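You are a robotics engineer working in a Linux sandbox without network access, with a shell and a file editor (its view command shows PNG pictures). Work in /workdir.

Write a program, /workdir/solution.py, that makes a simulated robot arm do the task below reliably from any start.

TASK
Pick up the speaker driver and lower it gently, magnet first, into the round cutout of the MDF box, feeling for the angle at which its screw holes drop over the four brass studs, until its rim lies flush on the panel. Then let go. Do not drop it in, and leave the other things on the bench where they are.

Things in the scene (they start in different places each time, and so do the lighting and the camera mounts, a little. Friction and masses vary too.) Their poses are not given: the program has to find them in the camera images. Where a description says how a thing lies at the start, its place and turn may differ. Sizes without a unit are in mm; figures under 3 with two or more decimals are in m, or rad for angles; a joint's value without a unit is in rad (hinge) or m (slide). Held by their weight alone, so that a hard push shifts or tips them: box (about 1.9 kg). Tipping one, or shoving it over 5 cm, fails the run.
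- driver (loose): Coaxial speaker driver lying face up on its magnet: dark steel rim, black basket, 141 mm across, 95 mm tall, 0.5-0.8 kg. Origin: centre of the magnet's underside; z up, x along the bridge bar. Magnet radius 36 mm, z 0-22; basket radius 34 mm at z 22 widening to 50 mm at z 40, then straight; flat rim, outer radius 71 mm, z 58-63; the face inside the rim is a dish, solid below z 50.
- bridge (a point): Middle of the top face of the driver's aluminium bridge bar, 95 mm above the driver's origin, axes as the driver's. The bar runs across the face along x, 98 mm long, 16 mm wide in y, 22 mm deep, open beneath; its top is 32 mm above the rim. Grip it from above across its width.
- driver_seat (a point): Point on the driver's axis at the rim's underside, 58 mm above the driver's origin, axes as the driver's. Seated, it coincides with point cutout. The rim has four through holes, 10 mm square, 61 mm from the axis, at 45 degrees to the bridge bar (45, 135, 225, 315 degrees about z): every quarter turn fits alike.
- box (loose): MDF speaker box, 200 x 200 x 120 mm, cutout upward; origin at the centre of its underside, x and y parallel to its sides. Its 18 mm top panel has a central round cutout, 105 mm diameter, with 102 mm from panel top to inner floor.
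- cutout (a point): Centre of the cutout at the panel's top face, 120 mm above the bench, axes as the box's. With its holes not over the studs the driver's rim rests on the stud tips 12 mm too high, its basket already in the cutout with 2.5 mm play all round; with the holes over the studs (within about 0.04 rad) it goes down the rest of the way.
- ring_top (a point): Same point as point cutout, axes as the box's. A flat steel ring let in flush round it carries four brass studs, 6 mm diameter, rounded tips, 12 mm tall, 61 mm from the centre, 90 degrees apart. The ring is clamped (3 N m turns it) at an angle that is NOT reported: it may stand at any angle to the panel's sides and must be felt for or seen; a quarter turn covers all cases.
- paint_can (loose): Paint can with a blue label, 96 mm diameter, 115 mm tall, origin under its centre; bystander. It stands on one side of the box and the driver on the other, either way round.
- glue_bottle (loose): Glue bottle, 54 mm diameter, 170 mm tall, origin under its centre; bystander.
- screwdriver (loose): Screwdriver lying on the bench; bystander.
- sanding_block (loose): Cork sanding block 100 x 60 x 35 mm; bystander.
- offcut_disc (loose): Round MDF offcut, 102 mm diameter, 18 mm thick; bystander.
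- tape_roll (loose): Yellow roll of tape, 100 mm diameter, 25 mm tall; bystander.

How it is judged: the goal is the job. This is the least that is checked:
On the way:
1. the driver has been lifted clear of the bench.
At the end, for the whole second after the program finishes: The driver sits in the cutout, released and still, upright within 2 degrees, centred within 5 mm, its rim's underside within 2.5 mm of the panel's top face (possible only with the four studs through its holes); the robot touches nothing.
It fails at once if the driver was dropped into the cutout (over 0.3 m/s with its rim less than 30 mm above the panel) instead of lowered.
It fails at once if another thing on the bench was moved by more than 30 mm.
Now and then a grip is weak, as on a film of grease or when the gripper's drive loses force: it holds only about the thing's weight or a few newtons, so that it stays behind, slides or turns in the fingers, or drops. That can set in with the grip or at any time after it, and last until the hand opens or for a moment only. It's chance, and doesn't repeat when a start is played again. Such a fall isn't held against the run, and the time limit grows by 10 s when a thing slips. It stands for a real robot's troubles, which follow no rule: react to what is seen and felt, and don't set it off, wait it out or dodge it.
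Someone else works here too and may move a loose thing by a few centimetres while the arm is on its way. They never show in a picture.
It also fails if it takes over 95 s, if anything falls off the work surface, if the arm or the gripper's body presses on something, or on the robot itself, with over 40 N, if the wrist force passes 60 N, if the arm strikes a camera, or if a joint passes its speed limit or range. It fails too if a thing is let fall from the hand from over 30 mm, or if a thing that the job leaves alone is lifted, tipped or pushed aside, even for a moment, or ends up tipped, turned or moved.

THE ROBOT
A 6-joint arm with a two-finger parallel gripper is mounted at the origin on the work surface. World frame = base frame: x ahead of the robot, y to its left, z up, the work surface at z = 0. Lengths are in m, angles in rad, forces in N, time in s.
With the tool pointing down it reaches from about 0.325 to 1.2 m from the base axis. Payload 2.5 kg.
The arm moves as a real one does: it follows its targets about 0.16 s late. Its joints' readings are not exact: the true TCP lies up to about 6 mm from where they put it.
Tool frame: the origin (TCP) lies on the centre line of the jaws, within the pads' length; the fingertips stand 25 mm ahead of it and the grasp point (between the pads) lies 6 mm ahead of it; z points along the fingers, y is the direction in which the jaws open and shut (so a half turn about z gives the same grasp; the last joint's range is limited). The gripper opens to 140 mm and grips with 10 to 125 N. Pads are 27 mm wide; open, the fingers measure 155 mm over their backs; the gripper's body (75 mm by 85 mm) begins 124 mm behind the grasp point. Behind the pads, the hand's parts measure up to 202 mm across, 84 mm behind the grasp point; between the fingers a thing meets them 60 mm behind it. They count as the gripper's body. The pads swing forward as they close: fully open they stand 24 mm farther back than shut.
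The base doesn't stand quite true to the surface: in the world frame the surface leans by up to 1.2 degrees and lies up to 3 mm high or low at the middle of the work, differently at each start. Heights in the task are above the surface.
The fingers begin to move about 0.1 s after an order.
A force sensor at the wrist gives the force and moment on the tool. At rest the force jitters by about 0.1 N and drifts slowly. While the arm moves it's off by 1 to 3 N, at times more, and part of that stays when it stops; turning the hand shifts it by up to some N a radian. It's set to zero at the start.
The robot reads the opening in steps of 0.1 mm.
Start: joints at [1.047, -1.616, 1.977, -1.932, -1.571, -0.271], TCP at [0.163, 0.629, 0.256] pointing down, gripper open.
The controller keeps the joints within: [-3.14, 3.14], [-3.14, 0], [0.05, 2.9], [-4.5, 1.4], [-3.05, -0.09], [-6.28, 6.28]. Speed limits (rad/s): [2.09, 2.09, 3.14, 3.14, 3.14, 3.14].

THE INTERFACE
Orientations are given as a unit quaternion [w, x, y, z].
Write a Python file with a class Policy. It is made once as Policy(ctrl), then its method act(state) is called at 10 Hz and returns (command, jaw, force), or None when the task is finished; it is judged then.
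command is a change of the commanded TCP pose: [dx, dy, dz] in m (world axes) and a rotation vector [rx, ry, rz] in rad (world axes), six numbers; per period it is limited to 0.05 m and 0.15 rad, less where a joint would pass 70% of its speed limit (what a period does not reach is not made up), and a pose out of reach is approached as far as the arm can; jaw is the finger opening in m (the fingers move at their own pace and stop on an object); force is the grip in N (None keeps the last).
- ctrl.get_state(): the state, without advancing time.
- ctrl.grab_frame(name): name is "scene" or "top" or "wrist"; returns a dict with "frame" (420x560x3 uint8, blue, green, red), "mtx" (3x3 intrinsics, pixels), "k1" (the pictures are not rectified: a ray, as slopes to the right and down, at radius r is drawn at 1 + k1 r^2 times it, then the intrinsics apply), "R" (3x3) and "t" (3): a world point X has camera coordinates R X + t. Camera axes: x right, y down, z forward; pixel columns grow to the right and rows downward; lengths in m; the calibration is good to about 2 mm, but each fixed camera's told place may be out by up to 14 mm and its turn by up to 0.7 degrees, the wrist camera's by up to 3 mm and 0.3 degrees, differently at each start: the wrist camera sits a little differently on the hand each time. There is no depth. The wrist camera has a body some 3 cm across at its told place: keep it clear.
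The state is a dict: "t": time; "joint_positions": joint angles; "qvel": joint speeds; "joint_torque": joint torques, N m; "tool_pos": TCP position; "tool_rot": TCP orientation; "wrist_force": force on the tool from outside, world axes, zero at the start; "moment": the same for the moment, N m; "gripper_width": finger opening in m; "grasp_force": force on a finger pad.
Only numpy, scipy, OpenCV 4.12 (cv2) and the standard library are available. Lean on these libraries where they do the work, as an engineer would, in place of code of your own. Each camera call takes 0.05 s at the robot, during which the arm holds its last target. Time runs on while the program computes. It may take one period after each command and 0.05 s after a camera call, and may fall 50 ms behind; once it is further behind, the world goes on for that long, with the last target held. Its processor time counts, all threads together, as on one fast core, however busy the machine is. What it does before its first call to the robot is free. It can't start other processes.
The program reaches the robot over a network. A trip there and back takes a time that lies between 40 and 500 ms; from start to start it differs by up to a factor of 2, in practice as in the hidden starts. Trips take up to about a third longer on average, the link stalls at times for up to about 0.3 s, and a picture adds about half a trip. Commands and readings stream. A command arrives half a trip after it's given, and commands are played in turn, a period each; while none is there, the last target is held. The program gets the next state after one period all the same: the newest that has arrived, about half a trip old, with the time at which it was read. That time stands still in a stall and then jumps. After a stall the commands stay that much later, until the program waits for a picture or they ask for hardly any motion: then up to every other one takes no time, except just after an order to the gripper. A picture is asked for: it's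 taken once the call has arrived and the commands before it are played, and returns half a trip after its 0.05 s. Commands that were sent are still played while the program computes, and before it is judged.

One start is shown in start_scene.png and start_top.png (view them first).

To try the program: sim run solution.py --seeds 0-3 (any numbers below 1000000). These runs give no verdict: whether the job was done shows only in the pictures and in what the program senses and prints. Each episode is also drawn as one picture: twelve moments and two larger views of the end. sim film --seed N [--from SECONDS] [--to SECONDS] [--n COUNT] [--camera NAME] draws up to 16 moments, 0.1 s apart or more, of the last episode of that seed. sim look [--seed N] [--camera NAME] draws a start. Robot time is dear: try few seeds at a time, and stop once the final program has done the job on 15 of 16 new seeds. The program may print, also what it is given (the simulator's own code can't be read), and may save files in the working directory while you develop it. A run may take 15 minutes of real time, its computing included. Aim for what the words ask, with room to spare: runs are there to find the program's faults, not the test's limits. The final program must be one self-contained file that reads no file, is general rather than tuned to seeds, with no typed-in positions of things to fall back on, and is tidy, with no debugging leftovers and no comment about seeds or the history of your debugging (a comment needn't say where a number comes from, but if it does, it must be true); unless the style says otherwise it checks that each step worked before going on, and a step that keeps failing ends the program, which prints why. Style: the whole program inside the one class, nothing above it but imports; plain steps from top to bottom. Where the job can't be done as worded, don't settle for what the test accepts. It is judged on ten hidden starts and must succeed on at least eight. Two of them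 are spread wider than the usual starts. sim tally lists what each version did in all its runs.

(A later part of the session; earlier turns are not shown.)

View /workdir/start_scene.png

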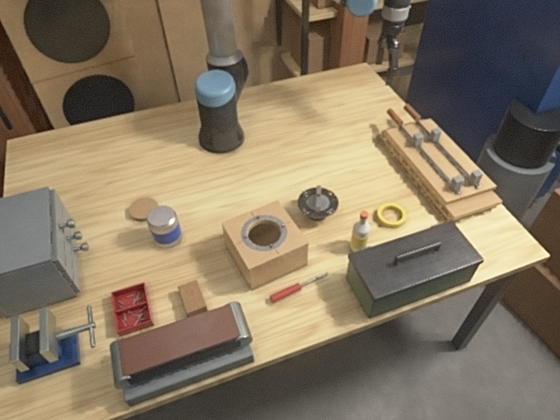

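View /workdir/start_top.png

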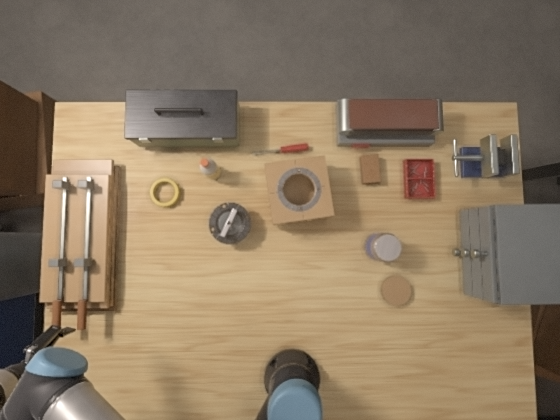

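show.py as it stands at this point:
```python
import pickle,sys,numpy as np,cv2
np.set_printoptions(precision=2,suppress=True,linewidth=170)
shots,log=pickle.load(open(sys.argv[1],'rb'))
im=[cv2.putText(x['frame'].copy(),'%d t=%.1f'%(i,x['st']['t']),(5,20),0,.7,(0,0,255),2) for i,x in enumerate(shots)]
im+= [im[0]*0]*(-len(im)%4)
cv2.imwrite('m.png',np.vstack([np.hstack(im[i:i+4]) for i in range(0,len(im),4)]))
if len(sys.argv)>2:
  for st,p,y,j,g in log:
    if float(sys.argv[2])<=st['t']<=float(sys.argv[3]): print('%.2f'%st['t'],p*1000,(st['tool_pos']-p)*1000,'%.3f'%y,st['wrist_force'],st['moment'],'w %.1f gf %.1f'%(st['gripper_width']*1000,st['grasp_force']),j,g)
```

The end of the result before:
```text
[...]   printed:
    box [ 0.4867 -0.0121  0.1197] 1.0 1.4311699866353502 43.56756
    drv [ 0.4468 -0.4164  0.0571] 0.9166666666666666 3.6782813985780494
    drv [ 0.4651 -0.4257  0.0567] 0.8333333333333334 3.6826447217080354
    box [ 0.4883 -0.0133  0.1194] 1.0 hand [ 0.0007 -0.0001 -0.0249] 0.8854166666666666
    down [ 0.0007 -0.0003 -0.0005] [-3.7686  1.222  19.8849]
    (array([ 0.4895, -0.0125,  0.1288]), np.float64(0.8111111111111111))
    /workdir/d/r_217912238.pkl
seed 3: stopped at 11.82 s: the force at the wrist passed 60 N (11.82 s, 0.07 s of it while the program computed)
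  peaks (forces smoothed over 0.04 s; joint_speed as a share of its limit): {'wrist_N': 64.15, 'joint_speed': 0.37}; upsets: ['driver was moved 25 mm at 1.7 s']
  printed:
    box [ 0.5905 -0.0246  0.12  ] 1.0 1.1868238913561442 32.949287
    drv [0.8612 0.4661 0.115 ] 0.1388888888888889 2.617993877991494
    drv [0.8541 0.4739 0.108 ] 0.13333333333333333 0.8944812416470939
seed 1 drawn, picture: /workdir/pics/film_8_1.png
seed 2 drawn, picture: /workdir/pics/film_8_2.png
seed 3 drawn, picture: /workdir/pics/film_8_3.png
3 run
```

```bash
cd /workdir; python3 show.py d/r_217916658.pkl 11 40
```

View /workdir/m.png

```text
11.30 [ 570.85 -244.54  101.05] [ 0.1  -0.12 -9.85] -0.502 [-1.27  0.39  1.67] [-0.13  0.11  0.01] w 13.7 gf 59.3 0 60.0
11.41 [ 570.85 -244.54  108.12] [  0.1   -0.12 -16.91] -0.502 [-0.49 -0.09  0.17] [-0.24 -0.09  0.  ] w 13.7 gf 59.2 0 60.0
11.51 [ 570.85 -244.54  111.05] [ -0.34   0.26 -19.37] -0.502 [-0.88  0.2  -6.47] [0.02 0.05 0.01] w 13.7 gf 58.6 0 60.0
11.61 [ 570.85 -244.54  111.05] [ -0.5    0.39 -16.04] -0.502 [-1.98  0.58 -6.07] [0.03 0.07 0.01] w 13.7 gf 58.6 0 60.0
11.69 [ 570.85 -244.54  111.05] [ -0.43   0.34 -11.48] -0.502 [-1.82  0.35 -6.5 ] [-0.    0.06 -0.01] w 13.7 gf 58.6 0 60.0
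11.81 [ 570.85 -244.54  111.05] [-0.29  0.23 -5.  ] -0.502 [-1.54  0.61 -5.24] [ 0.02  0.06 -0.02] w 13.7 gf 58.6 0 60.0
11.91 [ 570.85 -244.54  111.05] [-0.24  0.2  -1.89] -0.502 [-1.36  0.54 -4.71] [-0.    0.05 -0.  ] w 13.7 gf 58.6 0 60.0
12.02 [ 570.85 -244.54  111.05] [-0.3   0.25 -0.83] -0.502 [-0.87  0.14 -5.44] [ 0.    0.06 -0.02] w 13.7 gf 58.6 0 60.0
12.11 [ 570.85 -244.54  111.05] [-0.34  0.27 -0.58] -0.502 [-1.33  0.06 -5.59] [ 0.02  0.07 -0.02] w 13.7 gf 58.6 0 60.0
12.21 [ 570.85 -244.54  111.05] [-0.36  0.29 -0.51] -0.502 [-1.32  0.44 -5.45] [0.02 0.06 0.  ] w 13.7 gf 58.6 0 60.0
12.32 [ 570.85 -244.54  111.05] [-0.37  0.3  -0.48] -0.502 [-1.23  0.27 -5.46] [ 0.01  0.06 -0.01] w 13.7 gf 58.6 0 60.0
12.39 [ 570.85 -244.54  111.05] [-0.37  0.3  -0.48] -0.502 [-0.96  0.15 -5.64] [ 0.01  0.07 -0.  ] w 13.7 gf 58.6 0 60.0
12.52 [ 570.85 -244.54  111.05] [-0.37  0.3  -0.48] -0.502 [-1.28  0.35 -5.39] [ 0.01  0.05 -0.02] w 13.7 gf 58.6 0 60.0
12.61 [ 570.85 -244.54  111.05] [-0.37  0.3  -0.48] -0.502 [-1.17  0.37 -5.39] [ 0.    0.06 -0.02] w 13.7 gf 58.6 0 60.0
12.71 [ 570.85 -244.54  111.05] [-0.37  0.3  -0.48] -0.502 [-1.02  0.16 -5.14] [ 0.01  0.06 -0.  ] w 13.7 gf 58.6 0 60.0
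12.82 [ 570.85 -244.54  111.05] [-0.37  0.3  -0.48] -0.502 [-1.06  0.29 -5.4 ] [ 0.    0.06 -0.  ] w 13.7 gf 58.6 0 60.0
12.92 [ 570.85 -244.54  111.05] [-0.37  0.3  -0.48] -0.502 [-1.43  0.23 -5.21] [ 0.01  0.06 -0.02] w 13.7 gf 58.6 0 60.0
13.00 [ 570.85 -244.54  111.05] [-0.37  0.3  -0.48] -0.502 [-1.12  0.1  -5.42] [ 0.    0.06 -0.01] w 13.7 gf 58.6 0 60.0
13.11 [ 570.85 -244.54  111.05] [-0.37  0.3  -0.48] -0.502 [-1.25  0.32 -5.31] [ 0.    0.04 -0.01] w 13.7 gf 58.6 0 60.0
13.21 [ 570.85 -244.54  111.05] [-0.37  0.29 -0.47] -0.502 [-1.3   0.18 -5.16] [ 0.    0.06 -0.01] w 13.7 gf 58.6 0 60.0
13.29 [ 570.85 -244.54  111.05] [-0.37  0.3  -0.47] -0.502 [-1.34  0.29 -5.36] [ 0.    0.05 -0.  ] w 13.7 gf 58.6 0 60.0
13.41 [ 570.85 -244.54  111.05] [-0.37  0.3  -0.48] -0.502 [-1.28  0.12 -5.57] [ 0.02  0.05 -0.01] w 13.7 gf 58.6 0 60.0
13.51 [ 570.85 -244.54  111.05] [-0.37  0.3  -0.48] -0.502 [-1.32  0.33 -5.17] [ 0.01  0.05 -0.02] w 13.7 gf 58.6 0 60.0
13.61 [ 570.85 -244.54  111.05] [-0.37  0.3  -0.48] -0.502 [-0.99  0.24 -5.49] [ 0.01  0.05 -0.01] w 13.7 gf 58.6 0 60.0
13.70 [ 570.85 -244.54  111.05] [-0.37  0.3  -0.48] -0.502 [-1.27  0.24 -5.56] [-0.    0.05 -0.01] w 13.7 gf 58.6 0 60.0
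13.79 [ 570.85 -244.54  111.05] [-0.37  0.3  -0.48] -0.502 [-1.06  0.41 -5.6 ] [ 0.01  0.05 -0.01] w 13.7 gf 58.6 0 60.0
13.90 [ 570.85 -244.54  111.05] [-0.37  0.3  -0.48] -0.502 [-1.18  0.38 -5.42] [ 0.    0.04 -0.01] w 13.7 gf 58.6 0 60.0
14.02 [ 570.85 -244.54  111.05] [-0.37  0.3  -0.48] -0.502 [-1.17  0.2  -5.65] [ 0.01  0.05 -0.02] w 13.7 gf 58.6 0 60.0
14.11 [ 570.85 -244.54  116.15] [-0.37  0.3  -5.57] -0.502 [-1.23  0.16 -5.29] [ 0.    0.07 -0.  ] w 13.7 gf 58.6 0 60.0
14.48 [ 570.85 -244.54  130.81] [ -0.37   0.3  -20.24] -0.502 [-1.34  0.38 -5.59] [0.01 0.06 0.  ] w 13.7 gf 58.6 0 60.0
14.58 [ 570.85 -244.54  153.29] [ -0.37   0.3  -42.71] -0.502 [-1.48  0.24 -5.52] [ 0.01  0.05 -0.  ] w 13.7 gf 58.6 0 60.0
14.70 [ 570.85 -244.54  180.86] [ -0.49   0.39 -68.93] -0.502 [-0.6   0.31 -6.32] [-0.02  0.02 -0.01] w 13.7 gf 58.6 0 60.0
14.80 [ 570.85 -244.54  210.19] [ -0.62   0.47 -92.  ] -0.502 [-0.77  0.34 -7.17] [-0.    0.04 -0.02] w 13.7 gf 58.6 0 60.0
14.90 [ 570.85 -244.54  237.76] [  -0.54    0.4  -105.77] -0.502 [-1.06 -0.23 -6.87] [ 0.    0.05 -0.01] w 13.7 gf 58.6 0 60.0
14.99 [ 570.85 -244.54  260.24] [  -0.31    0.22 -109.31] -0.502 [-1.36  0.19 -5.63] [ 0.01  0.04 -0.01] w 13.7 gf 58.6 0 60.0
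15.09 [ 570.85 -244.54  274.91] [ -0.01  -0.01 -98.44] -0.502 [-1.32 -0.53 -4.98] [-0.    0.04 -0.02] w 13.7 gf 58.6 0 60.0
15.19 [ 570.85 -244.54  280.  ] [  0.23  -0.19 -75.76] -0.502 [-1.9  -0.18 -7.12] [ 0.01  0.04 -0.02] w 13.7 gf 58.6 0 60.0
15.29 [ 570.  -241.7  280. ] [  1.18  -3.11 -49.09] -0.500 [-2.34  1.1  -5.6 ] [-0.    0.04 -0.01] w 13.7 gf 58.6 0 60.0
15.39 [ 567.49 -233.26  280.  ] [  3.67 -11.52 -26.74] -0.497 [-0.64  0.11 -3.6 ] [ 0.01  0.05 -0.01] w 13.7 gf 58.6 0 60.0
15.49 [ 563.4  -219.49  280.  ] [  7.67 -25.21 -11.43] -0.490 [-1.32  0.12 -3.81] [0.01 0.04 0.  ] w 13.7 gf 58.6 0 60.0
15.53 [ 557.84 -200.79  280.  ] [ 13.12 -43.76  -7.43] -0.482 [-1.55  0.66 -4.03] [-0.06  0.04 -0.01] w 13.7 gf 58.6 0 60.0
15.69 [ 550.99 -177.75  280.  ] [ 18.53 -62.67  -1.51] -0.471 [-1.24  0.05 -5.9 ] [-0.14  0.02 -0.02] w 13.7 gf 58.6 0 60.0
15.80 [ 543.06 -151.05  280.  ] [ 24.3  -82.29  -0.81] -0.459 [-0.84 -0.63 -6.38] [-0.22 -0.01 -0.01] w 13.7 gf 58.6 0 60.0
15.90 [ 534.28 -121.51  280.  ] [  29.71 -100.33   -0.62] -0.446 [-0.91 -0.66 -6.78] [-0.21 -0.   -0.01] w 13.7 gf 58.6 0 60.0
15.99 [524.92 -90.03 280.  ] [  34.63 -116.63   -0.56] -0.431 [-1.13 -1.22 -5.45] [-0.2  -0.01 -0.01] w 13.7 gf 58.6 0 60.0
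16.08 [515.27 -57.56 280.  ] [  38.76 -130.02   -0.45] -0.417 [-1.81 -2.05 -6.74] [-0.18  0.01  0.01] w 13.7 gf 58.6 0 60.0
16.20 [505.62 -25.09 280.  ] [  39.97 -133.38   -0.36] -0.402 [-2.43  0.47 -5.29] [-0.14  0.01 -0.01] w 13.7 gf 58.6 0 60.0
16.29 [496.26   6.39 280.  ] [  41.79 -138.98   -0.32] -0.388 [-0.65  0.68 -4.99] [-0.09  0.02 -0.01] w 13.7 gf 58.6 0 60.0
16.40 [487.48  35.93 280.  ] [  40.92 -135.52   -0.3 ] -0.374 [-1.22  0.95 -5.07] [-0.05  0.03 -0.  ] w 13.7 gf 58.5 0 60.0
16.49 [479.54  62.63 280.  ] [  40.3  -133.07   -0.31] -0.362 [-2.03  0.13 -5.88] [-0.    0.05 -0.  ] w 13.7 gf 58.5 0 60.0
16.59 [472.69  85.68 280.  ] [  37.67 -124.01   -0.33] -0.352 [-2.08  1.29 -5.65] [ 0.03  0.07 -0.01] w 13.7 gf 58.5 0 60.0
16.70 [467.14 104.37 280.  ] [  33.13 -108.64   -0.3 ] -0.343 [-0.95  1.06 -5.75] [ 0.07  0.06 -0.02] w 13.7 gf 58.6 0 60.0
16.80 [463.04 118.15 280.  ] [ 28.23 -92.63  -0.41] -0.337 [-1.37  1.2  -5.45] [ 0.12  0.06 -0.01] w 13.7 gf 58.6 0 60.0
16.89 [460.53 126.58 280.  ] [ 23.14 -75.98  -0.44] -0.333 [-0.46  0.86 -5.32] [ 0.14  0.11 -0.01] w 13.7 gf 58.6 0 60.0
16.97 [459.69 129.42 280.  ] [ 18.33 -60.3   -0.47] -0.332 [-1.97 -0.1  -3.27] [ 0.19  0.12 -0.01] w 13.7 gf 58.6 0 60.0
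17.10 [459.69 129.42 280.  ] [  9.93 -32.95  -0.49] -0.332 [-1.77  1.81 -5.79] [0.19 0.12 0.  ] w 13.7 gf 58.6 0 60.0
17.18 [459.69 129.42 280.  ] [  5.92 -19.95  -0.49] -0.332 [-1.32  2.2  -6.04] [0.25 0.13 0.01] w 13.7 gf 58.6 0 60.0
17.30 [459.69 129.42 280.  ] [ 2.06 -7.7  -0.52] -0.332 [-1.36  0.95 -5.86] [ 0.21  0.13 -0.01] w 13.7 gf 58.6 0 60.0
17.39 [459.69 129.42 280.  ] [ 0.53 -2.85 -0.52] -0.332 [-1.31  0.45 -6.34] [0.18 0.12 0.  ] w 13.7 gf 58.6 0 60.0
17.49 [459.69 129.42 280.  ] [-0.1  -0.83 -0.52] -0.332 [-0.91  0.48 -5.47] [0.07 0.07 0.  ] w 13.7 gf 58.6 0 60.0
17.60 [459.69 129.42 280.  ] [-0.3  -0.19 -0.53] -0.332 [-1.14  0.38 -5.3 ] [ 0.02  0.07 -0.01] w 13.7 gf 58.6 0 60.0
17.70 [459.69 129.42 280.  ] [-0.35 -0.03 -0.53] -0.332 [-1.07  0.6  -5.64] [0.01 0.05 0.  ] w 13.7 gf 58.6 0 60.0
17.80 [459.69 129.42 280.  ] [-0.37  0.02 -0.53] -0.332 [-1.46  0.51 -5.68] [ 0.    0.05 -0.01] w 13.7 gf 58.6 0 60.0
17.90 [459.69 129.42 280.  ] [-0.37  0.03 -0.53] -0.332 [-1.17  0.55 -5.74] [ 0.    0.07 -0.  ] w 13.7 gf 58.6 0 60.0
18.00 [459.69 129.42 280.  ] [-0.37  0.04 -0.53] -0.332 [-1.12  0.62 -5.31] [0.   0.06 0.  ] w 13.7 gf 58.6 0 60.0
18.09 [459.69 129.42 280.  ] [-0.37  0.03 -0.53] -0.332 [-1.03  0.22 -5.34] [ 0.01  0.05 -0.01] w 13.7 gf 58.6 0 60.0
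18.20 [459.69 129.42 280.  ] [-0.37  0.04 -0.53] -0.332 [-1.17  0.54 -5.44] [0.   0.05 0.01] w 13.7 gf 58.6 0 60.0
18.29 [459.69 129.42 280.  ] [-0.37  0.03 -0.53] -0.332 [-1.23  0.38 -5.57] [ 0.    0.06 -0.  ] w 13.7 gf 58.6 0 60.0
18.38 [459.69 129.42 280.  ] [-0.37  0.03 -0.53] -0.332 [-1.15  0.41 -5.28] [-0.01  0.07 -0.01] w 13.7 gf 58.6 0 60.0
18.50 [459.69 129.42 280.  ] [-0.37  0.04 -0.53] -0.332 [-1.27  0.43 -5.38] [ 0.01  0.05 -0.01] w 13.7 gf 58.6 0 60.0
18.59 [459.69 129.42 280.  ] [-0.37  0.03 -0.53] -0.332 [-1.24  0.56 -5.49] [ 0.01  0.06 -0.  ] w 13.7 gf 58.6 0 60.0
18.68 [459.69 129.42 280.  ] [-0.37  0.04 -0.53] -0.332 [-1.1   0.59 -5.4 ] [-0.    0.05 -0.  ] w 13.7 gf 58.6 0 60.0
18.78 [459.69 129.42 280.  ] [-0.37  0.04 -0.53] -0.332 [-1.36  0.47 -5.45] [ 0.    0.05 -0.  ] w 13.7 gf 58.6 0 60.0
18.90 [459.69 129.42 280.  ] [-0.37  0.03 -0.53] -0.332 [-1.11  0.46 -5.32] [0.   0.05 0.  ] w 13.7 gf 58.6 0 60.0
19.00 [459.69 129.42 280.  ] [-0.37  0.04 -0.53] -0.332 [-1.16  0.5  -5.58] [ 0.01  0.05 -0.  ] w 13.7 gf 58.6 0 60.0
19.10 [459.69 129.42 280.  ] [-0.37  0.04 -0.54] -0.332 [-1.16  0.75 -5.51] [-0.    0.06 -0.  ] w 13.7 gf 58.6 0 60.0
19.20 [459.69 129.42 280.  ] [-0.37  0.04 -0.53] -0.332 [-1.21  0.47 -5.4 ] [-0.01  0.04  0.  ] w 13.7 gf 58.6 0 60.0
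19.29 [459.69 129.42 280.  ] [-0.37  0.04 -0.54] -0.332 [-1.12  0.54 -5.64] [ 0.    0.05 -0.01] w 13.7 gf 58.6 0 60.0
19.40 [459.69 129.42 280.  ] [-0.37  0.03 -0.54] -0.332 [-1.09  0.51 -5.53] [ 0.    0.05 -0.01] w 13.7 gf 58.6 0 60.0
19.50 [459.69 129.42 280.  ] [-0.37  0.04 -0.53] -0.332 [-1.38  0.55 -5.34] [ 0.01  0.05 -0.  ] w 13.7 gf 58.6 0 60.0
19.57 [464.13 127.86 277.99] [-4.82  1.6   1.48] -0.332 [-1.22  0.42 -5.33] [ 0.01  0.07 -0.  ] w 13.7 gf 58.6 0 60.0
20.00 [476.28 123.6  272.5 ] [-16.96   5.86   6.96] -0.332 [-1.22  0.69 -5.55] [ 0.    0.05 -0.  ] w 13.7 gf 58.6 0 60.0
20.11 [492.87 117.79 265.  ] [-33.49  11.64  14.45] -0.332 [-1.71  0.73 -5.31] [0.03 0.17 0.  ] w 13.7 gf 58.6 0 60.0
20.20 [509.45 111.97 257.5 ] [-48.6   16.97  21.3 ] -0.332 [-2.05  1.24 -4.57] [0.03 0.19 0.  ] w 13.7 gf 58.6 0 60.0
20.30 [521.6  107.71 252.01] [-55.33  19.4   24.52] -0.332 [-2.73  0.67 -5.72] [ 0.08  0.31 -0.02] w 13.7 gf 58.6 0 60.0
20.40 [526.04 106.15 250.  ] [-48.82  17.18  21.71] -0.332 [-2.68  0.35 -5.59] [ 0.06  0.22 -0.01] w 13.7 gf 58.6 0 60.0
20.51 [526.04 106.15 249.04] [-32.92  11.62  15.51] -0.332 [-0.21  0.89 -5.03] [ 0.01  0.02 -0.01] w 13.7 gf 58.6 0 60.0
20.60 [526.04 106.15 246.23] [-19.56   6.88  12.16] -0.332 [-1.27 -0.62 -6.33] [-0.05 -0.15 -0.01] w 13.7 gf 58.6 0 60.0
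20.70 [526.04 106.15 241.73] [-9.07  3.1  11.67] -0.332 [ 0.27  0.14 -5.05] [-0.08 -0.15 -0.01] w 13.7 gf 58.6 0 60.0
20.80 [526.04 106.15 235.8 ] [-3.4   1.07 14.76] -0.332 [-0.55 -0.51 -5.84] [-0.05 -0.12 -0.01] w 13.7 gf 58.6 0 60.0
20.91 [526.04 106.15 228.78] [-1.19  0.31 19.71] -0.332 [-1.53 -0.28 -5.81] [-0.01  0.01 -0.01] w 13.7 gf 58.6 0 60.0
21.01 [526.04 106.15 221.09] [-0.58  0.12 24.58] -0.332 [-0.88  0.9  -5.03] [ 0.    0.04 -0.  ] w 13.7 gf 58.6 0 60.0
21.11 [526.04 106.15 213.17] [-0.39  0.06 28.29] -0.332 [-1.1   0.4  -5.18] [-0.    0.05 -0.  ] w 13.7 gf 58.6 0 60.0
21.19 [526.04 106.15 205.47] [-0.34  0.05 31.41] -0.332 [-1.1   0.53 -5.91] [-0.    0.05 -0.01] w 13.7 gf 58.6 0 60.0
21.31 [526.04 106.15 198.45] [-0.32  0.04 30.72] -0.332 [-1.35  0.42 -5.36] [0.01 0.04 0.01] w 13.7 gf 58.6 0 60.0
21.41 [526.04 106.15 192.52] [-0.33  0.04 29.23] -0.332 [-1.14 -0.23 -5.13] [-0.01  0.05 -0.01] w 13.7 gf 58.6 0 60.0
21.50 [526.04 106.15 188.02] [-0.35  0.05 26.66] -0.332 [-1.86  0.39 -5.79] [0.   0.06 0.  ] w 13.7 gf 58.6 0 60.0
21.59 [526.04 106.15 185.21] [-0.38  0.05 22.5 ] -0.332 [-1.35  0.11 -5.45] [ 0.01  0.05 -0.  ] w 13.7 gf 58.6 0 60.0
21.70 [526.04 106.15 184.26] [-0.41  0.05 15.8 ] -0.332 [-1.33  0.17 -5.01] [ 0.01  0.05 -0.01] w 13.7 gf 58.6 0 60.0
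21.79 [526.04 106.15 184.26] [-0.45  0.06 10.18] -0.332 [-0.73  0.92 -5.53] [-0.    0.06  0.02] w 13.7 gf 58.6 0 60.0
21.91 [526.04 106.15 184.26] [-0.49  0.06  4.64] -0.332 [-2.08 -0.18 -5.7 ] [-0.01  0.07 -0.01] w 13.7 gf 58.6 0 60.0
22.01 [526.04 106.15 184.26] [-0.52  0.06  1.61] -0.332 [-1.23  0.41 -6.32] [ 0.    0.06 -0.01] w 13.7 gf 58.6 0 60.0
22.10 [526.04 106.15 184.26] [-0.52  0.06  0.23] -0.332 [-1.07  0.58 -5.63] [ 0.    0.06 -0.  ] w 13.7 gf 58.6 0 60.0
22.21 [526.04 106.15 184.26] [-0.48  0.06 -0.32] -0.332 [-1.08  0.38 -5.62] [-0.01  0.05 -0.01] w 13.7 gf 58.6 0 60.0
22.31 [526.04 106.15 184.26] [-0.45  0.05 -0.45] -0.332 [-1.15  0.26 -5.65] [ 0.    0.06 -0.01] w 13.7 gf 58.6 0 60.0
22.41 [526.04 106.15 184.26] [-0.45  0.06 -0.48] -0.332 [-1.33  0.46 -5.45] [-0.01  0.06 -0.01] w 13.7 gf 58.6 0 60.0
22.51 [526.04 106.15 184.26] [-0.44  0.06 -0.49] -0.332 [-1.25  0.41 -5.51] [ 0.    0.05 -0.01] w 13.7 gf 58.6 0 60.0
22.60 [526.04 106.15 184.26] [-0.44  0.06 -0.5 ] -0.332 [-1.3   0.49 -5.28] [-0.    0.05 -0.01] w 13.7 gf 58.6 0 60.0
22.71 [526.04 106.15 184.26] [-0.44  0.06 -0.5 ] -0.332 [-1.15  0.38 -5.55] [0.01 0.05 0.  ] w 13.7 gf 58.6 0 60.0
22.80 [526.04 106.15 184.26] [-0.44  0.06 -0.5 ] -0.332 [-1.35  0.44 -5.47] [-0.    0.04 -0.01] w 13.7 gf 58.6 0 60.0
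22.91 [526.04 106.15 184.26] [-0.44  0.06 -0.5 ] -0.332 [-1.21  0.41 -5.37] [-0.01  0.06 -0.01] w 13.7 gf 58.6 0 60.0
23.00 [526.04 106.15 184.26] [-0.44  0.06 -0.5 ] -0.332 [-1.34  0.22 -5.4 ] [0.01 0.05 0.  ] w 13.7 gf 58.6 0 60.0
23.10 [526.04 106.15 184.26] [-0.44  0.06 -0.5 ] -0.332 [-1.25  0.25 -5.36] [ 0.01  0.05 -0.01] w 13.7 gf 58.6 0 60.0
23.19 [526.04 106.15 184.26] [-0.45  0.06 -0.5 ] -0.332 [-1.23  0.34 -5.42] [ 0.    0.05 -0.  ] w 13.7 gf 58.6 0 60.0
23.31 [526.04 106.15 184.26] [-0.44  0.06 -0.5 ] -0.332 [-1.22  0.05 -5.5 ] [-0.    0.06 -0.01] w 13.7 gf 58.6 0 60.0
23.40 [526.04 106.15 184.26] [-0.44  0.06 -0.5 ] -0.332 [-1.1   0.26 -5.46] [-0.01  0.06 -0.01] w 13.7 gf 58.6 0 60.0
23.51 [526.04 106.15 184.26] [-0.44  0.06 -0.5 ] -0.332 [-1.19  0.38 -5.26] [0.01 0.05 0.01] w 13.7 gf 58.6 0 60.0
23.61 [526.04 106.15 184.26] [-0.44  0.06 -0.5 ] -0.332 [-1.23  0.36 -5.48] [-0.01  0.05 -0.01] w 13.7 gf 58.6 0 60.0
23.71 [526.04 106.15 184.26] [-0.44  0.06 -0.5 ] -0.332 [-1.02  0.35 -5.41] [-0.    0.05 -0.01] w 13.7 gf 58.6 0 60.0
23.81 [526.04 106.15 184.26] [-0.44  0.06 -0.5 ] -0.332 [-1.14  0.33 -5.21] [-0.    0.04 -0.02] w 13.7 gf 58.6 0 60.0
23.91 [526.04 106.15 184.26] [-0.44  0.06 -0.5 ] -0.332 [-1.22  0.39 -5.34] [ 0.    0.06 -0.02] w 13.7 gf 58.6 0 60.0
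24.01 [526.04 106.15 184.26] [-0.44  0.06 -0.5 ] -0.332 [-1.28  0.29 -5.19] [ 0.    0.05 -0.  ] w 13.7 gf 58.6 0 60.0
24.11 [526.04 106.15 184.26] [-0.44  0.05 -0.5 ] -0.332 [-1.17  0.5  -5.49] [ 0.02  0.05 -0.01] w 13.7 gf 58.6 0 60.0
24.20 [526.04 106.15 184.26] [-0.44  0.06 -0.5 ] -0.332 [-1.16  0.41 -5.27] [-0.01  0.05 -0.01] w 13.7 gf 58.6 0 60.0
24.31 [526.04 106.15 183.26] [-0.44  0.06  0.5 ] -0.332 [-1.2   0.39 -5.4 ] [ 0.    0.05 -0.01] w 13.7 gf 58.6 0 60.0
24.69 [526.04 106.15 182.26] [-0.44  0.06  1.5 ] -0.332 [-1.21  0.35 -5.49] [ 0.    0.04 -0.01] w 13.7 gf 58.6 0 60.0
24.80 [526.04 106.15 181.74] [-0.44  0.06  2.  ] -0.332 [-1.21  0.51 -5.39] [ 0.    0.05 -0.01] w 13.7 gf 58.6 0 60.0
24.90 [526.04 106.15 181.4 ] [-0.41  0.05  2.  ] -0.332 [-1.09  0.47 -5.62] [ 0.    0.05 -0.01] w 13.7 gf 58.6 0 60.0
24.98 [526.04 106.15 180.75] [-0.42  0.05  2.  ] -0.332 [-1.    0.3  -5.74] [-0.    0.06 -0.01] w 13.7 gf 58.6 0 60.0
25.09 [526.04 106.15 179.9 ] [-0.45  0.06  2.  ] -0.332 [-0.56  0.26 -5.22] [-0.    0.06  0.01] w 13.7 gf 58.6 0 60.0
25.20 [526.04 106.15 179.32] [-0.45  0.06  2.  ] -0.332 [-0.9   0.42 -5.31] [0.01 0.05 0.  ] w 13.7 gf 58.6 0 60.0
25.29 [526.04 106.15 178.88] [-0.44  0.06  2.  ] -0.332 [-0.82  0.6  -5.03] [-0.01  0.05  0.01] w 13.7 gf 58.6 0 60.0
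25.40 [526.04 106.15 178.18] [-0.44  0.06  2.  ] -0.332 [-1.12  0.49 -5.16] [ 0.    0.07 -0.02] w 13.7 gf 58.6 0 60.0
25.50 [526.04 106.15 177.47] [-0.44  0.06  2.  ] -0.332 [-1.16  0.3  -5.66] [-0.    0.05  0.  ] w 13.7 gf 58.6 0 60.0
25.58 [526.04 106.15 176.98] [-0.45  0.06  2.  ] -0.332 [-1.08  0.67 -5.45] [0.01 0.05 0.01] w 13.7 gf 58.6 0 60.0
25.70 [526.04 106.15 176.36] [-0.44  0.05  2.  ] -0.332 [-0.68  0.38 -5.5 ] [-0.01  0.05  0.  ] w 13.7 gf 58.6 0 60.0
25.80 [526.04 106.15 175.72] [-0.44  0.06  2.  ] -0.332 [-1.07  0.59 -5.42] [-0.    0.06  0.01] w 13.7 gf 58.6 0 60.0
25.88 [526.04 106.15 175.19] [-0.45  0.06  2.  ] -0.332 [-0.93  0.65 -5.61] [ 0.    0.05 -0.  ] w 13.7 gf 58.6 0 60.0
26.00 [526.04 106.15 174.52] [-0.45  0.06  2.  ] -0.332 [-1.02  0.57 -5.29] [ 0.    0.05 -0.  ] w 13.7 gf 58.6 0 60.0
26.09 [526.04 106.15 173.96] [-0.45  0.06  2.  ] -0.332 [-0.68  0.2  -5.36] [-0.01  0.06 -0.01] w 13.7 gf 58.6 0 60.0
26.19 [526.04 106.15 173.36] [-0.45  0.06  2.  ] -0.332 [-1.3   0.38 -5.67] [ 0.    0.05 -0.  ] w 13.7 gf 58.6 0 60.0
26.27 [526.04 106.15 172.87] [-0.44  0.06  2.  ] -0.332 [-0.73  0.34 -5.45] [ 0.01  0.05 -0.  ] w 13.7 gf 58.6 0 60.0
26.38 [526.04 106.15 172.26] [-0.45  0.06  2.  ] -0.332 [-1.04  0.46 -5.83] [ 0.    0.06 -0.02] w 13.7 gf 58.6 0 60.0
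26.48 [526.04 106.15 171.62] [-0.45  0.06  2.  ] -0.332 [-1.04  0.41 -5.57] [ 0.01  0.06 -0.  ] w 13.7 gf 58.6 0 60.0
26.59 [526.04 106.15 171.  ] [-0.45  0.06  2.  ] -0.332 [-1.31  0.58 -5.76] [ 0.01  0.06 -0.  ] w 13.7 gf 58.6 0 60.0
26.69 [526.04 106.15 170.46] [-0.44  0.06  2.  ] -0.332 [-1.5   0.19 -5.13] [-0.    0.05 -0.01] w 13.7 gf 58.6 0 60.0
26.80 [526.04 106.15 169.81] [-0.44  0.06  2.  ] -0.332 [-1.47 -0.1  -5.16] [-0.    0.05 -0.02] w 13.7 gf 58.6 0 60.0
26.80 [526.04 106.15 169.81] [-0.44  0.06  2.  ] -0.332 [-1.47 -0.1  -5.16] [-0.    0.05 -0.02] w 13.7 gf 58.6 0 60.0
26.99 [526.04 106.15 168.81] [-0.45  0.05  1.82] -0.332 [-1.01  0.59 -5.5 ] [ 0.01  0.06 -0.  ] w 13.7 gf 58.6 0 60.0
27.08 [526.04 106.15 168.21] [-0.46  0.06  2.  ] -0.332 [-1.11  0.07 -5.51] [-0.02  0.06 -0.01] w 13.7 gf 58.6 0 60.0
27.18 [526.04 106.15 167.78] [-0.45  0.06  2.  ] -0.332 [-1.35  0.08 -5.62] [ 0.02  0.05 -0.02] w 13.7 gf 58.6 0 60.0
27.30 [526.04 106.15 167.39] [-0.45  0.06  2.  ] -0.332 [-1.16  0.24 -5.55] [ 0.01  0.06 -0.01] w 13.7 gf 58.6 0 60.0
27.40 [526.04 106.15 166.84] [-0.43  0.06  2.  ] -0.332 [-1.04  0.5  -5.59] [-0.    0.05 -0.01] w 13.7 gf 58.6 0 60.0
27.50 [526.04 106.15 166.17] [-0.45  0.06  2.  ] -0.332 [-1.48  0.18 -5.55] [ 0.01  0.07 -0.01] w 13.7 gf 58.6 0 60.0
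27.57 [526.04 106.15 165.8 ] [-0.46  0.06  2.  ] -0.332 [-1.51  0.23 -5.67] [ 0.01  0.06 -0.02] w 13.7 gf 58.6 0 60.0
27.70 [526.04 106.15 165.18] [-0.45  0.06  2.  ] -0.332 [-1.14  0.16 -5.5 ] [ 0.    0.07 -0.  ] w 13.7 gf 58.6 0 60.0
27.80 [526.04 106.15 164.69] [-0.44  0.06  2.  ] -0.332 [-1.39  0.26 -5.6 ] [ 0.    0.06 -0.02] w 13.7 gf 58.6 0 60.0
27.89 [526.04 106.15 164.17] [-0.45  0.06  2.  ] -0.332 [-1.22  0.57 -5.45] [-0.    0.04 -0.02] w 13.7 gf 58.6 0 60.0
28.00 [526.04 106.15 163.61] [-0.45  0.06  2.  ] -0.332 [-1.26  0.31 -5.3 ] [ 0.01  0.06 -0.01] w 13.7 gf 58.6 0 60.0
28.10 [526.04 106.15 163.08] [-0.45  0.06  2.  ] -0.332 [-0.79  0.57 -5.19] [ 0.    0.06 -0.  ] w 13.7 gf 58.6 0 60.0
28.19 [526.04 106.15 162.6 ] [-0.45  0.06  2.  ] -0.332 [-0.97  0.63 -5.47] [ 0.01  0.05 -0.01] w 13.7 gf 58.6 0 60.0
28.29 [526.04 106.15 162.08] [-0.45  0.06  2.  ] -0.332 [-0.7   0.03 -5.33] [ 0.    0.06 -0.01] w 13.7 gf 58.6 0 60.0
28.35 [526.04 106.15 161.76] [-0.46  0.06  2.  ] -0.332 [-0.72  0.3  -5.48] [-0.    0.06 -0.01] w 13.7 gf 58.6 0 60.0
28.47 [526.04 106.15 161.14] [-0.45  0.06  2.  ] -0.332 [-0.73  0.15 -5.32] [ 0.01  0.04 -0.  ] w 13.7 gf 58.6 0 60.0
28.58 [526.04 106.15 160.54] [-0.45  0.06  2.  ] -0.332 [-0.82 -0.02 -5.58] [-0.    0.05 -0.  ] w 13.7 gf 58.6 0 60.0
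28.68 [526.04 106.15 160.03] [-0.45  0.06  2.  ] -0.332 [-1.1   0.55 -5.76] [-0.01  0.04 -0.01] w 13.7 gf 58.6 0 60.0
28.78 [526.04 106.15 159.59] [-0.46  0.06  2.  ] -0.332 [-0.75  0.3  -5.52] [ 0.    0.06 -0.  ] w 13.7 gf 58.6 0 60.0
28.90 [526.04 106.15 159.03] [-0.44  0.06  2.  ] -0.332 [-0.97  0.51 -5.59] [ 0.01  0.06 -0.  ] w 13.7 gf 58.6 0 60.0
28.99 [526.04 106.15 158.5 ] [-0.45  0.06  2.  ] -0.332 [-0.94  0.48 -5.6 ] [-0.01  0.06  0.  ] w 13.7 gf 58.6 0 60.0
29.09 [526.04 106.15 157.95] [-0.46  0.06  2.  ] -0.332 [-0.8   0.46 -5.69] [0.01 0.05 0.  ] w 13.7 gf 58.6 0 60.0
29.20 [526.04 106.15 157.95] [-0.45  0.06  1.47] -0.332 [-0.9  0.6 -5.5] [0.   0.05 0.01] w 13.7 gf 58.6 0 60.0
29.30 [526.04 106.15 157.9 ] [-0.46  0.06  1.  ] -0.332 [-1.17  0.56 -5.74] [0.01 0.05 0.  ] w 13.7 gf 58.6 0 60.0
29.40 [526.04 106.15 157.38] [-0.45  0.06  1.  ] -0.332 [-1.22  0.77 -5.69] [ 0.    0.05 -0.02] w 13.7 gf 58.6 0 60.0
29.49 [526.04 106.15 156.9 ] [-0.46  0.06  1.  ] -0.332 [-1.12  0.46 -5.63] [0.01 0.05 0.  ] w 13.7 gf 58.6 0 60.0
29.60 [526.04 106.15 156.59] [-0.47  0.06  1.  ] -0.332 [-0.9   0.53 -5.21] [0.   0.05 0.01] w 13.7 gf 58.6 0 60.0
29.69 [526.04 106.15 156.47] [-0.46  0.06  1.  ] -0.332 [-0.96  0.61 -5.48] [0.01 0.05 0.  ] w 13.7 gf 58.6 0 60.0
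29.79 [526.04 106.15 156.19] [-0.44  0.06  1.  ] -0.332 [-1.15  0.55 -5.42] [-0.    0.04 -0.01] w 13.7 gf 58.6 0 60.0
29.89 [526.04 106.15 155.77] [-0.45  0.06  1.  ] -0.332 [-0.92  0.31 -5.21] [ 0.01  0.05 -0.  ] w 13.7 gf 58.6 0 60.0
29.98 [526.04 106.15 155.41] [-0.46  0.06  1.  ] -0.332 [-1.    0.36 -5.73] [ 0.01  0.06 -0.  ] w 13.7 gf 58.6 0 60.0
30.08 [526.04 106.15 155.14] [-0.47  0.06  1.  ] -0.332 [-1.36  0.4  -5.29] [-0.01  0.06 -0.02] w 13.7 gf 58.6 0 60.0
30.20 [526.04 106.15 154.88] [-0.45  0.06  1.  ] -0.332 [-1.39  0.42 -5.57] [-0.01  0.05 -0.  ] w 13.7 gf 58.6 0 60.0
30.30 [526.04 106.15 154.54] [-0.45  0.06  1.  ] -0.332 [-1.08  0.61 -5.27] [0.   0.05 0.01] w 13.7 gf 58.6 0 60.0
30.40 [526.04 106.15 154.19] [-0.46  0.06  1.  ] -0.332 [-1.03  0.9  -5.61] [-0.01  0.06 -0.  ] w 13.7 gf 58.6 0 60.0
30.50 [526.04 106.15 153.87] [-0.46  0.06  1.  ] -0.332 [-1.05  0.79 -5.33] [0.   0.05 0.  ] w 13.7 gf 58.6 0 60.0
30.60 [526.04 106.15 153.58] [-0.46  0.06  1.  ] -0.332 [-0.86  0.9  -5.46] [-0.    0.05 -0.01] w 13.7 gf 58.6 0 60.0
30.70 [526.04 106.15 153.28] [-0.45  0.06  1.  ] -0.332 [-1.09  0.96 -5.57] [ 0.01  0.06 -0.01] w 13.7 gf 58.6 0 60.0
30.79 [526.04 106.15 153.04] [-0.39  0.06  1.  ] -0.332 [-2.01  0.64 -1.58] [ 0.04  0.25 -0.  ] w 13.7 gf 58.9 0 60.0
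30.87 [526.04 106.15 153.01] [-0.21  0.03  1.  ] -0.332 [-2.54  0.6   1.1 ] [ 0.03  0.48 -0.01] w 13.7 gf 59.2 0 60.0
31.00 [526.04 106.15 152.94] [ 0.08 -0.    1.  ] -0.332 [-3.24  0.77  6.1 ] [0.07 0.89 0.01] w 13.7 gf 59.8 0 60.0
31.10 [526.04 106.15 152.94] [ 0.3  -0.03  0.96] -0.332 [-3.85  0.82  9.64] [ 0.1   1.18 -0.  ] w 13.7 gf 60.1 0 60.0
31.19 [526.04 106.15 152.94] [ 0.46 -0.05  0.93] -0.332 [-4.68  0.96 12.13] [ 0.12  1.38 -0.01] w 13.7 gf 60.4 0 60.0
31.30 [526.04 106.15 152.94] [ 0.58 -0.07  0.91] -0.332 [-5.07  0.78 13.83] [ 0.12  1.5  -0.01] w 13.7 gf 60.6 0 60.0
31.40 [526.04 106.15 152.94] [ 0.64 -0.07  0.9 ] -0.332 [-5.38  0.88 14.5 ] [ 0.14  1.56 -0.01] w 13.7 gf 60.6 0 60.0
31.48 [526.04 106.15 152.94] [ 0.67 -0.07  0.9 ] -0.332 [-5.41  1.2  14.91] [ 0.14  1.58 -0.01] w 13.7 gf 60.7 0 60.0
31.59 [526.04 106.15 152.94] [ 0.67 -0.07  0.9 ] -0.332 [-5.37  1.09 14.88] [ 0.12  1.58 -0.01] w 13.7 gf 60.7 0 60.0
31.70 [526.04 106.15 152.94] [ 0.68 -0.07  0.9 ] -0.332 [-5.57  0.76 15.07] [ 0.12  1.59 -0.01] w 13.7 gf 60.7 0 60.0
31.80 [526.04 106.15 152.94] [ 0.68 -0.07  0.9 ] -0.332 [-5.45  0.94 14.78] [0.12 1.58 0.  ] w 13.7 gf 60.7 0 60.0
31.89 [526.04 106.15 152.94] [ 0.68 -0.08  0.9 ] -0.332 [-5.41  0.9  14.9 ] [0.14 1.61 0.  ] w 13.7 gf 60.7 0 60.0
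31.97 [526.04 106.15 152.94] [ 0.68 -0.08  0.9 ] -0.332 [-5.42  0.93 14.99] [ 0.13  1.61 -0.  ] w 13.7 gf 60.7 0 60.0
32.10 [526.04 106.15 152.94] [ 0.67 -0.07  0.9 ] -0.332 [-5.56  0.78 14.6 ] [ 0.15  1.6  -0.  ] w 13.7 gf 60.7 0 60.0
32.20 [526.04 106.15 152.94] [ 0.68 -0.07  0.9 ] -0.332 [-5.4   0.82 14.86] [0.14 1.59 0.  ] w 13.7 gf 60.7 0 60.0
32.27 [526.04 106.15 152.94] [ 0.68 -0.07  0.9 ] -0.332 [-5.5   0.89 14.96] [ 0.13  1.6  -0.  ] w 13.7 gf 60.7 0 60.0
32.40 [526.04 106.15 152.94] [ 0.68 -0.07  0.9 ] -0.332 [-5.46  0.75 14.86] [ 0.14  1.6  -0.  ] w 13.7 gf 60.7 0 60.0
32.49 [526.04 106.15 152.94] [ 0.68 -0.08  0.9 ] -0.332 [-5.58  1.07 14.85] [0.12 1.6  0.01] w 13.7 gf 60.7 0 60.0
32.59 [526.04 106.15 152.94] [ 0.67 -0.07  0.89] -0.332 [-5.68  0.85 14.64] [ 0.14  1.59 -0.01] w 13.7 gf 60.7 0 60.0
32.69 [526.04 106.15 152.94] [ 0.68 -0.07  0.9 ] -0.332 [-5.63  0.64 14.83] [ 0.13  1.6  -0.01] w 13.7 gf 60.7 0 60.0
32.80 [526.04 106.15 152.94] [ 0.68 -0.08  0.9 ] -0.332 [-5.5   0.89 14.98] [ 0.13  1.6  -0.01] w 13.7 gf 60.7 0 60.0
32.89 [526.04 106.15 152.94] [ 0.68 -0.08  0.9 ] -0.332 [-5.41  0.95 15.05] [ 0.14  1.6  -0.01] w 13.7 gf 60.7 0 60.0
32.98 [526.04 106.15 152.94] [ 0.68 -0.07  0.9 ] -0.332 [-5.52  0.87 14.98] [ 0.13  1.6  -0.  ] w 13.7 gf 60.7 0 60.0
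33.10 [526.04 106.15 152.94] [ 0.68 -0.07  0.9 ] -0.332 [-5.55  1.01 14.9 ] [ 0.13  1.59 -0.  ] w 13.7 gf 60.7 0 60.0
33.19 [526.04 106.15 152.94] [ 0.68 -0.07  0.9 ] -0.332 [-5.42  0.93 14.87] [ 0.14  1.59 -0.  ] w 13.7 gf 60.7 0 60.0
33.29 [526.04 106.15 152.94] [ 0.68 -0.07  0.9 ] -0.332 [-5.5   0.82 15.04] [ 0.13  1.61 -0.01] w 13.7 gf 60.7 0 60.0
33.39 [526.04 106.15 152.94] [ 0.68 -0.07  0.9 ] -0.332 [-5.41  0.83 14.94] [ 0.12  1.59 -0.  ] w 13.7 gf 60.7 0 60.0
33.49 [526.04 106.15 152.94] [ 0.68 -0.07  0.9 ] -0.332 [-5.54  0.85 14.86] [ 0.14  1.6  -0.01] w 13.7 gf 60.7 0 60.0
33.60 [526.04 106.15 152.94] [ 0.68 -0.08  0.9 ] -0.332 [-5.59  0.82 14.92] [ 0.13  1.6  -0.01] w 13.7 gf 60.7 0 60.0
33.68 [526.04 106.15 152.94] [ 0.68 -0.07  0.9 ] -0.332 [-5.41  0.58 15.01] [ 0.13  1.6  -0.  ] w 13.7 gf 60.7 0 60.0
33.80 [526.04 106.15 152.94] [ 0.68 -0.07  0.9 ] -0.332 [-5.32  0.85 15.01] [ 0.13  1.59 -0.01] w 13.7 gf 60.7 0 60.0
33.90 [526.04 106.15 152.94] [ 0.68 -0.07  0.9 ] -0.332 [-5.44  0.93 15.01] [0.14 1.6  0.  ] w 13.7 gf 60.7 0 60.0
33.98 [526.04 106.15 152.94] [ 0.68 -0.07  0.9 ] -0.332 [-5.65  1.02 14.93] [ 0.13  1.6  -0.02] w 13.7 gf 60.7 0 60.0
34.09 [526.04 106.15 152.94] [ 0.67 -0.07  0.9 ] -0.332 [-5.61  0.64 14.95] [ 0.13  1.6  -0.02] w 13.7 gf 60.7 0 60.0
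34.19 [526.04 106.15 152.94] [ 0.68 -0.07  0.89] -0.332 [-5.36  0.92 14.86] [ 0.14  1.6  -0.01] w 13.7 gf 60.7 0 60.0
34.29 [526.04 106.15 152.94] [ 0.68 -0.07  0.9 ] -0.332 [-5.46  0.82 15.04] [0.13 1.59 0.  ] w 13.7 gf 60.7 0 60.0
34.40 [526.04 106.15 152.94] [ 0.68 -0.07  0.9 ] -0.332 [-5.44  0.79 14.58] [ 0.13  1.61 -0.01] w 13.7 gf 60.7 0.06 60.0
34.83 [526.04 106.15 152.94] [ 0.68 -0.07  0.9 ] -0.332 [-5.42  0.76 14.56] [ 0.13  1.59 -0.01] w 13.7 gf 60.7 0.06 60.0
34.94 [526.04 106.15 152.94] [ 0.67 -0.07  0.89] -0.332 [-5.58  0.74 14.86] [ 0.13  1.6  -0.01] w 13.7 gf 60.7 0.06 60.0
35.04 [526.04 106.15 152.94] [ 0.24 -0.02  0.35] -0.332 [-1.28  0.26 -0.52] [ 0.01  0.04 -0.01] w 25.6 gf 0.0 0.06 60.0
35.14 [526.04 106.15 152.94] [0.   0.   0.03] -0.332 [-1.07  0.58  0.15] [ 0.01  0.02 -0.01] w 50.6 gf 0.0 0.06 60.0
35.24 [526.04 106.15 152.94] [ 0.   -0.    0.01] -0.332 [-1.37  0.61  0.27] [ 0.    0.02 -0.  ] w 59.9 gf 0.0 0.06 60.0
35.34 [526.04 106.15 152.94] [-0.  0.  0.] -0.332 [-1.25  0.51  0.18] [ 0.01  0.01 -0.01] w 59.9 gf 0.0 0.06 60.0
35.43 [526.04 106.15 152.94] [-0. -0. -0.] -0.332 [-1.42  0.55  0.33] [-0.   -0.   -0.01] w 59.9 gf 0.0 0.06 60.0
35.52 [526.04 106.15 152.94] [-0.  0. -0.] -0.332 [-1.14  0.63  0.26] [ 0.01  0.02 -0.  ] w 59.9 gf 0.0 0.06 60.0
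35.63 [526.04 106.15 152.94] [ 0.  0. -0.] -0.332 [-1.22  0.41  0.17] [0.   0.02 0.  ] w 59.9 gf 0.0 0.06 60.0
35.73 [526.04 106.15 155.61] [-0.    0.   -2.66] -0.332 [-1.17  0.56  0.16] [ 0.01  0.   -0.01] w 59.9 gf 0.0 0.06 60.0
35.83 [526.04 106.15 163.19] [ -0.     0.   -10.25] -0.332 [-1.46  0.83  0.17] [ 0.01  0.02 -0.01] w 59.9 gf 0.0 0.06 60.0
35.93 [526.04 106.15 174.55] [ -0.    -0.   -21.61] -0.332 [-1.25  0.55  0.23] [0.   0.02 0.  ] w 59.9 gf 0.0 0.06 60.0
36.03 [526.04 106.15 187.94] [ -0.08   0.01 -34.52] -0.332 [-1.5   0.54 -0.1 ] [-0.    0.01 -0.  ] w 59.9 gf 0.0 0.06 60.0
36.13 [526.04 106.15 201.34] [ -0.14   0.01 -45.2 ] -0.332 [-1.18  0.37 -0.5 ] [ 0.01  0.02 -0.02] w 59.9 gf 0.0 0.06 60.0
36.24 [526.04 106.15 212.69] [ -0.13   0.01 -49.4 ] -0.332 [-1.49  0.68 -0.57] [ 0.01  0.02 -0.01] w 59.9 gf 0.0 0.06 60.0
36.34 [526.04 106.15 220.28] [ -0.03  -0.   -46.74] -0.332 [-0.74 -0.11 -0.99] [0.01 0.   0.  ] w 59.9 gf 0.0 0.06 60.0
36.42 [526.04 106.15 222.94] [  0.08  -0.01 -39.19] -0.332 [-0.01 -0.7  -0.15] [-0.   -0.   -0.02] w 59.9 gf 0.0 0.06 60.0
36.54 [526.04 106.15 222.94] [  0.2   -0.03 -24.4 ] -0.332 [-1.41  1.37  0.25] [ 0.01  0.02 -0.01] w 59.9 gf 0.0 0.06 60.0
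36.64 [526.04 106.15 222.94] [  0.25  -0.03 -13.36] -0.332 [-1.92  0.09  0.55] [-0.01  0.   -0.02] w 59.9 gf 0.0 0.06 60.0
36.74 [526.04 106.15 222.94] [ 0.26 -0.02 -5.62] -0.332 [-0.92  0.32  0.81] [ 0.02  0.02 -0.  ] w 59.9 gf 0.0 0.06 60.0
36.84 [526.04 106.15 222.94] [ 0.2  -0.02 -1.77] -0.332 [-1.43  0.07 -0.04] [ 0.    0.01 -0.01] w 59.9 gf 0.0 0.06 60.0
36.94 [526.04 106.15 222.94] [ 0.1  -0.01 -0.5 ] -0.332 [-1.57  0.37  0.45] [ 0.  0. -0.] w 59.9 gf 0.0 0.06 60.0
37.04 [526.04 106.15 222.94] [ 0.05 -0.01 -0.13] -0.332 [-1.3  -0.08  0.25] [ 0.    0.02 -0.01] w 59.9 gf 0.0 0.06 60.0
```

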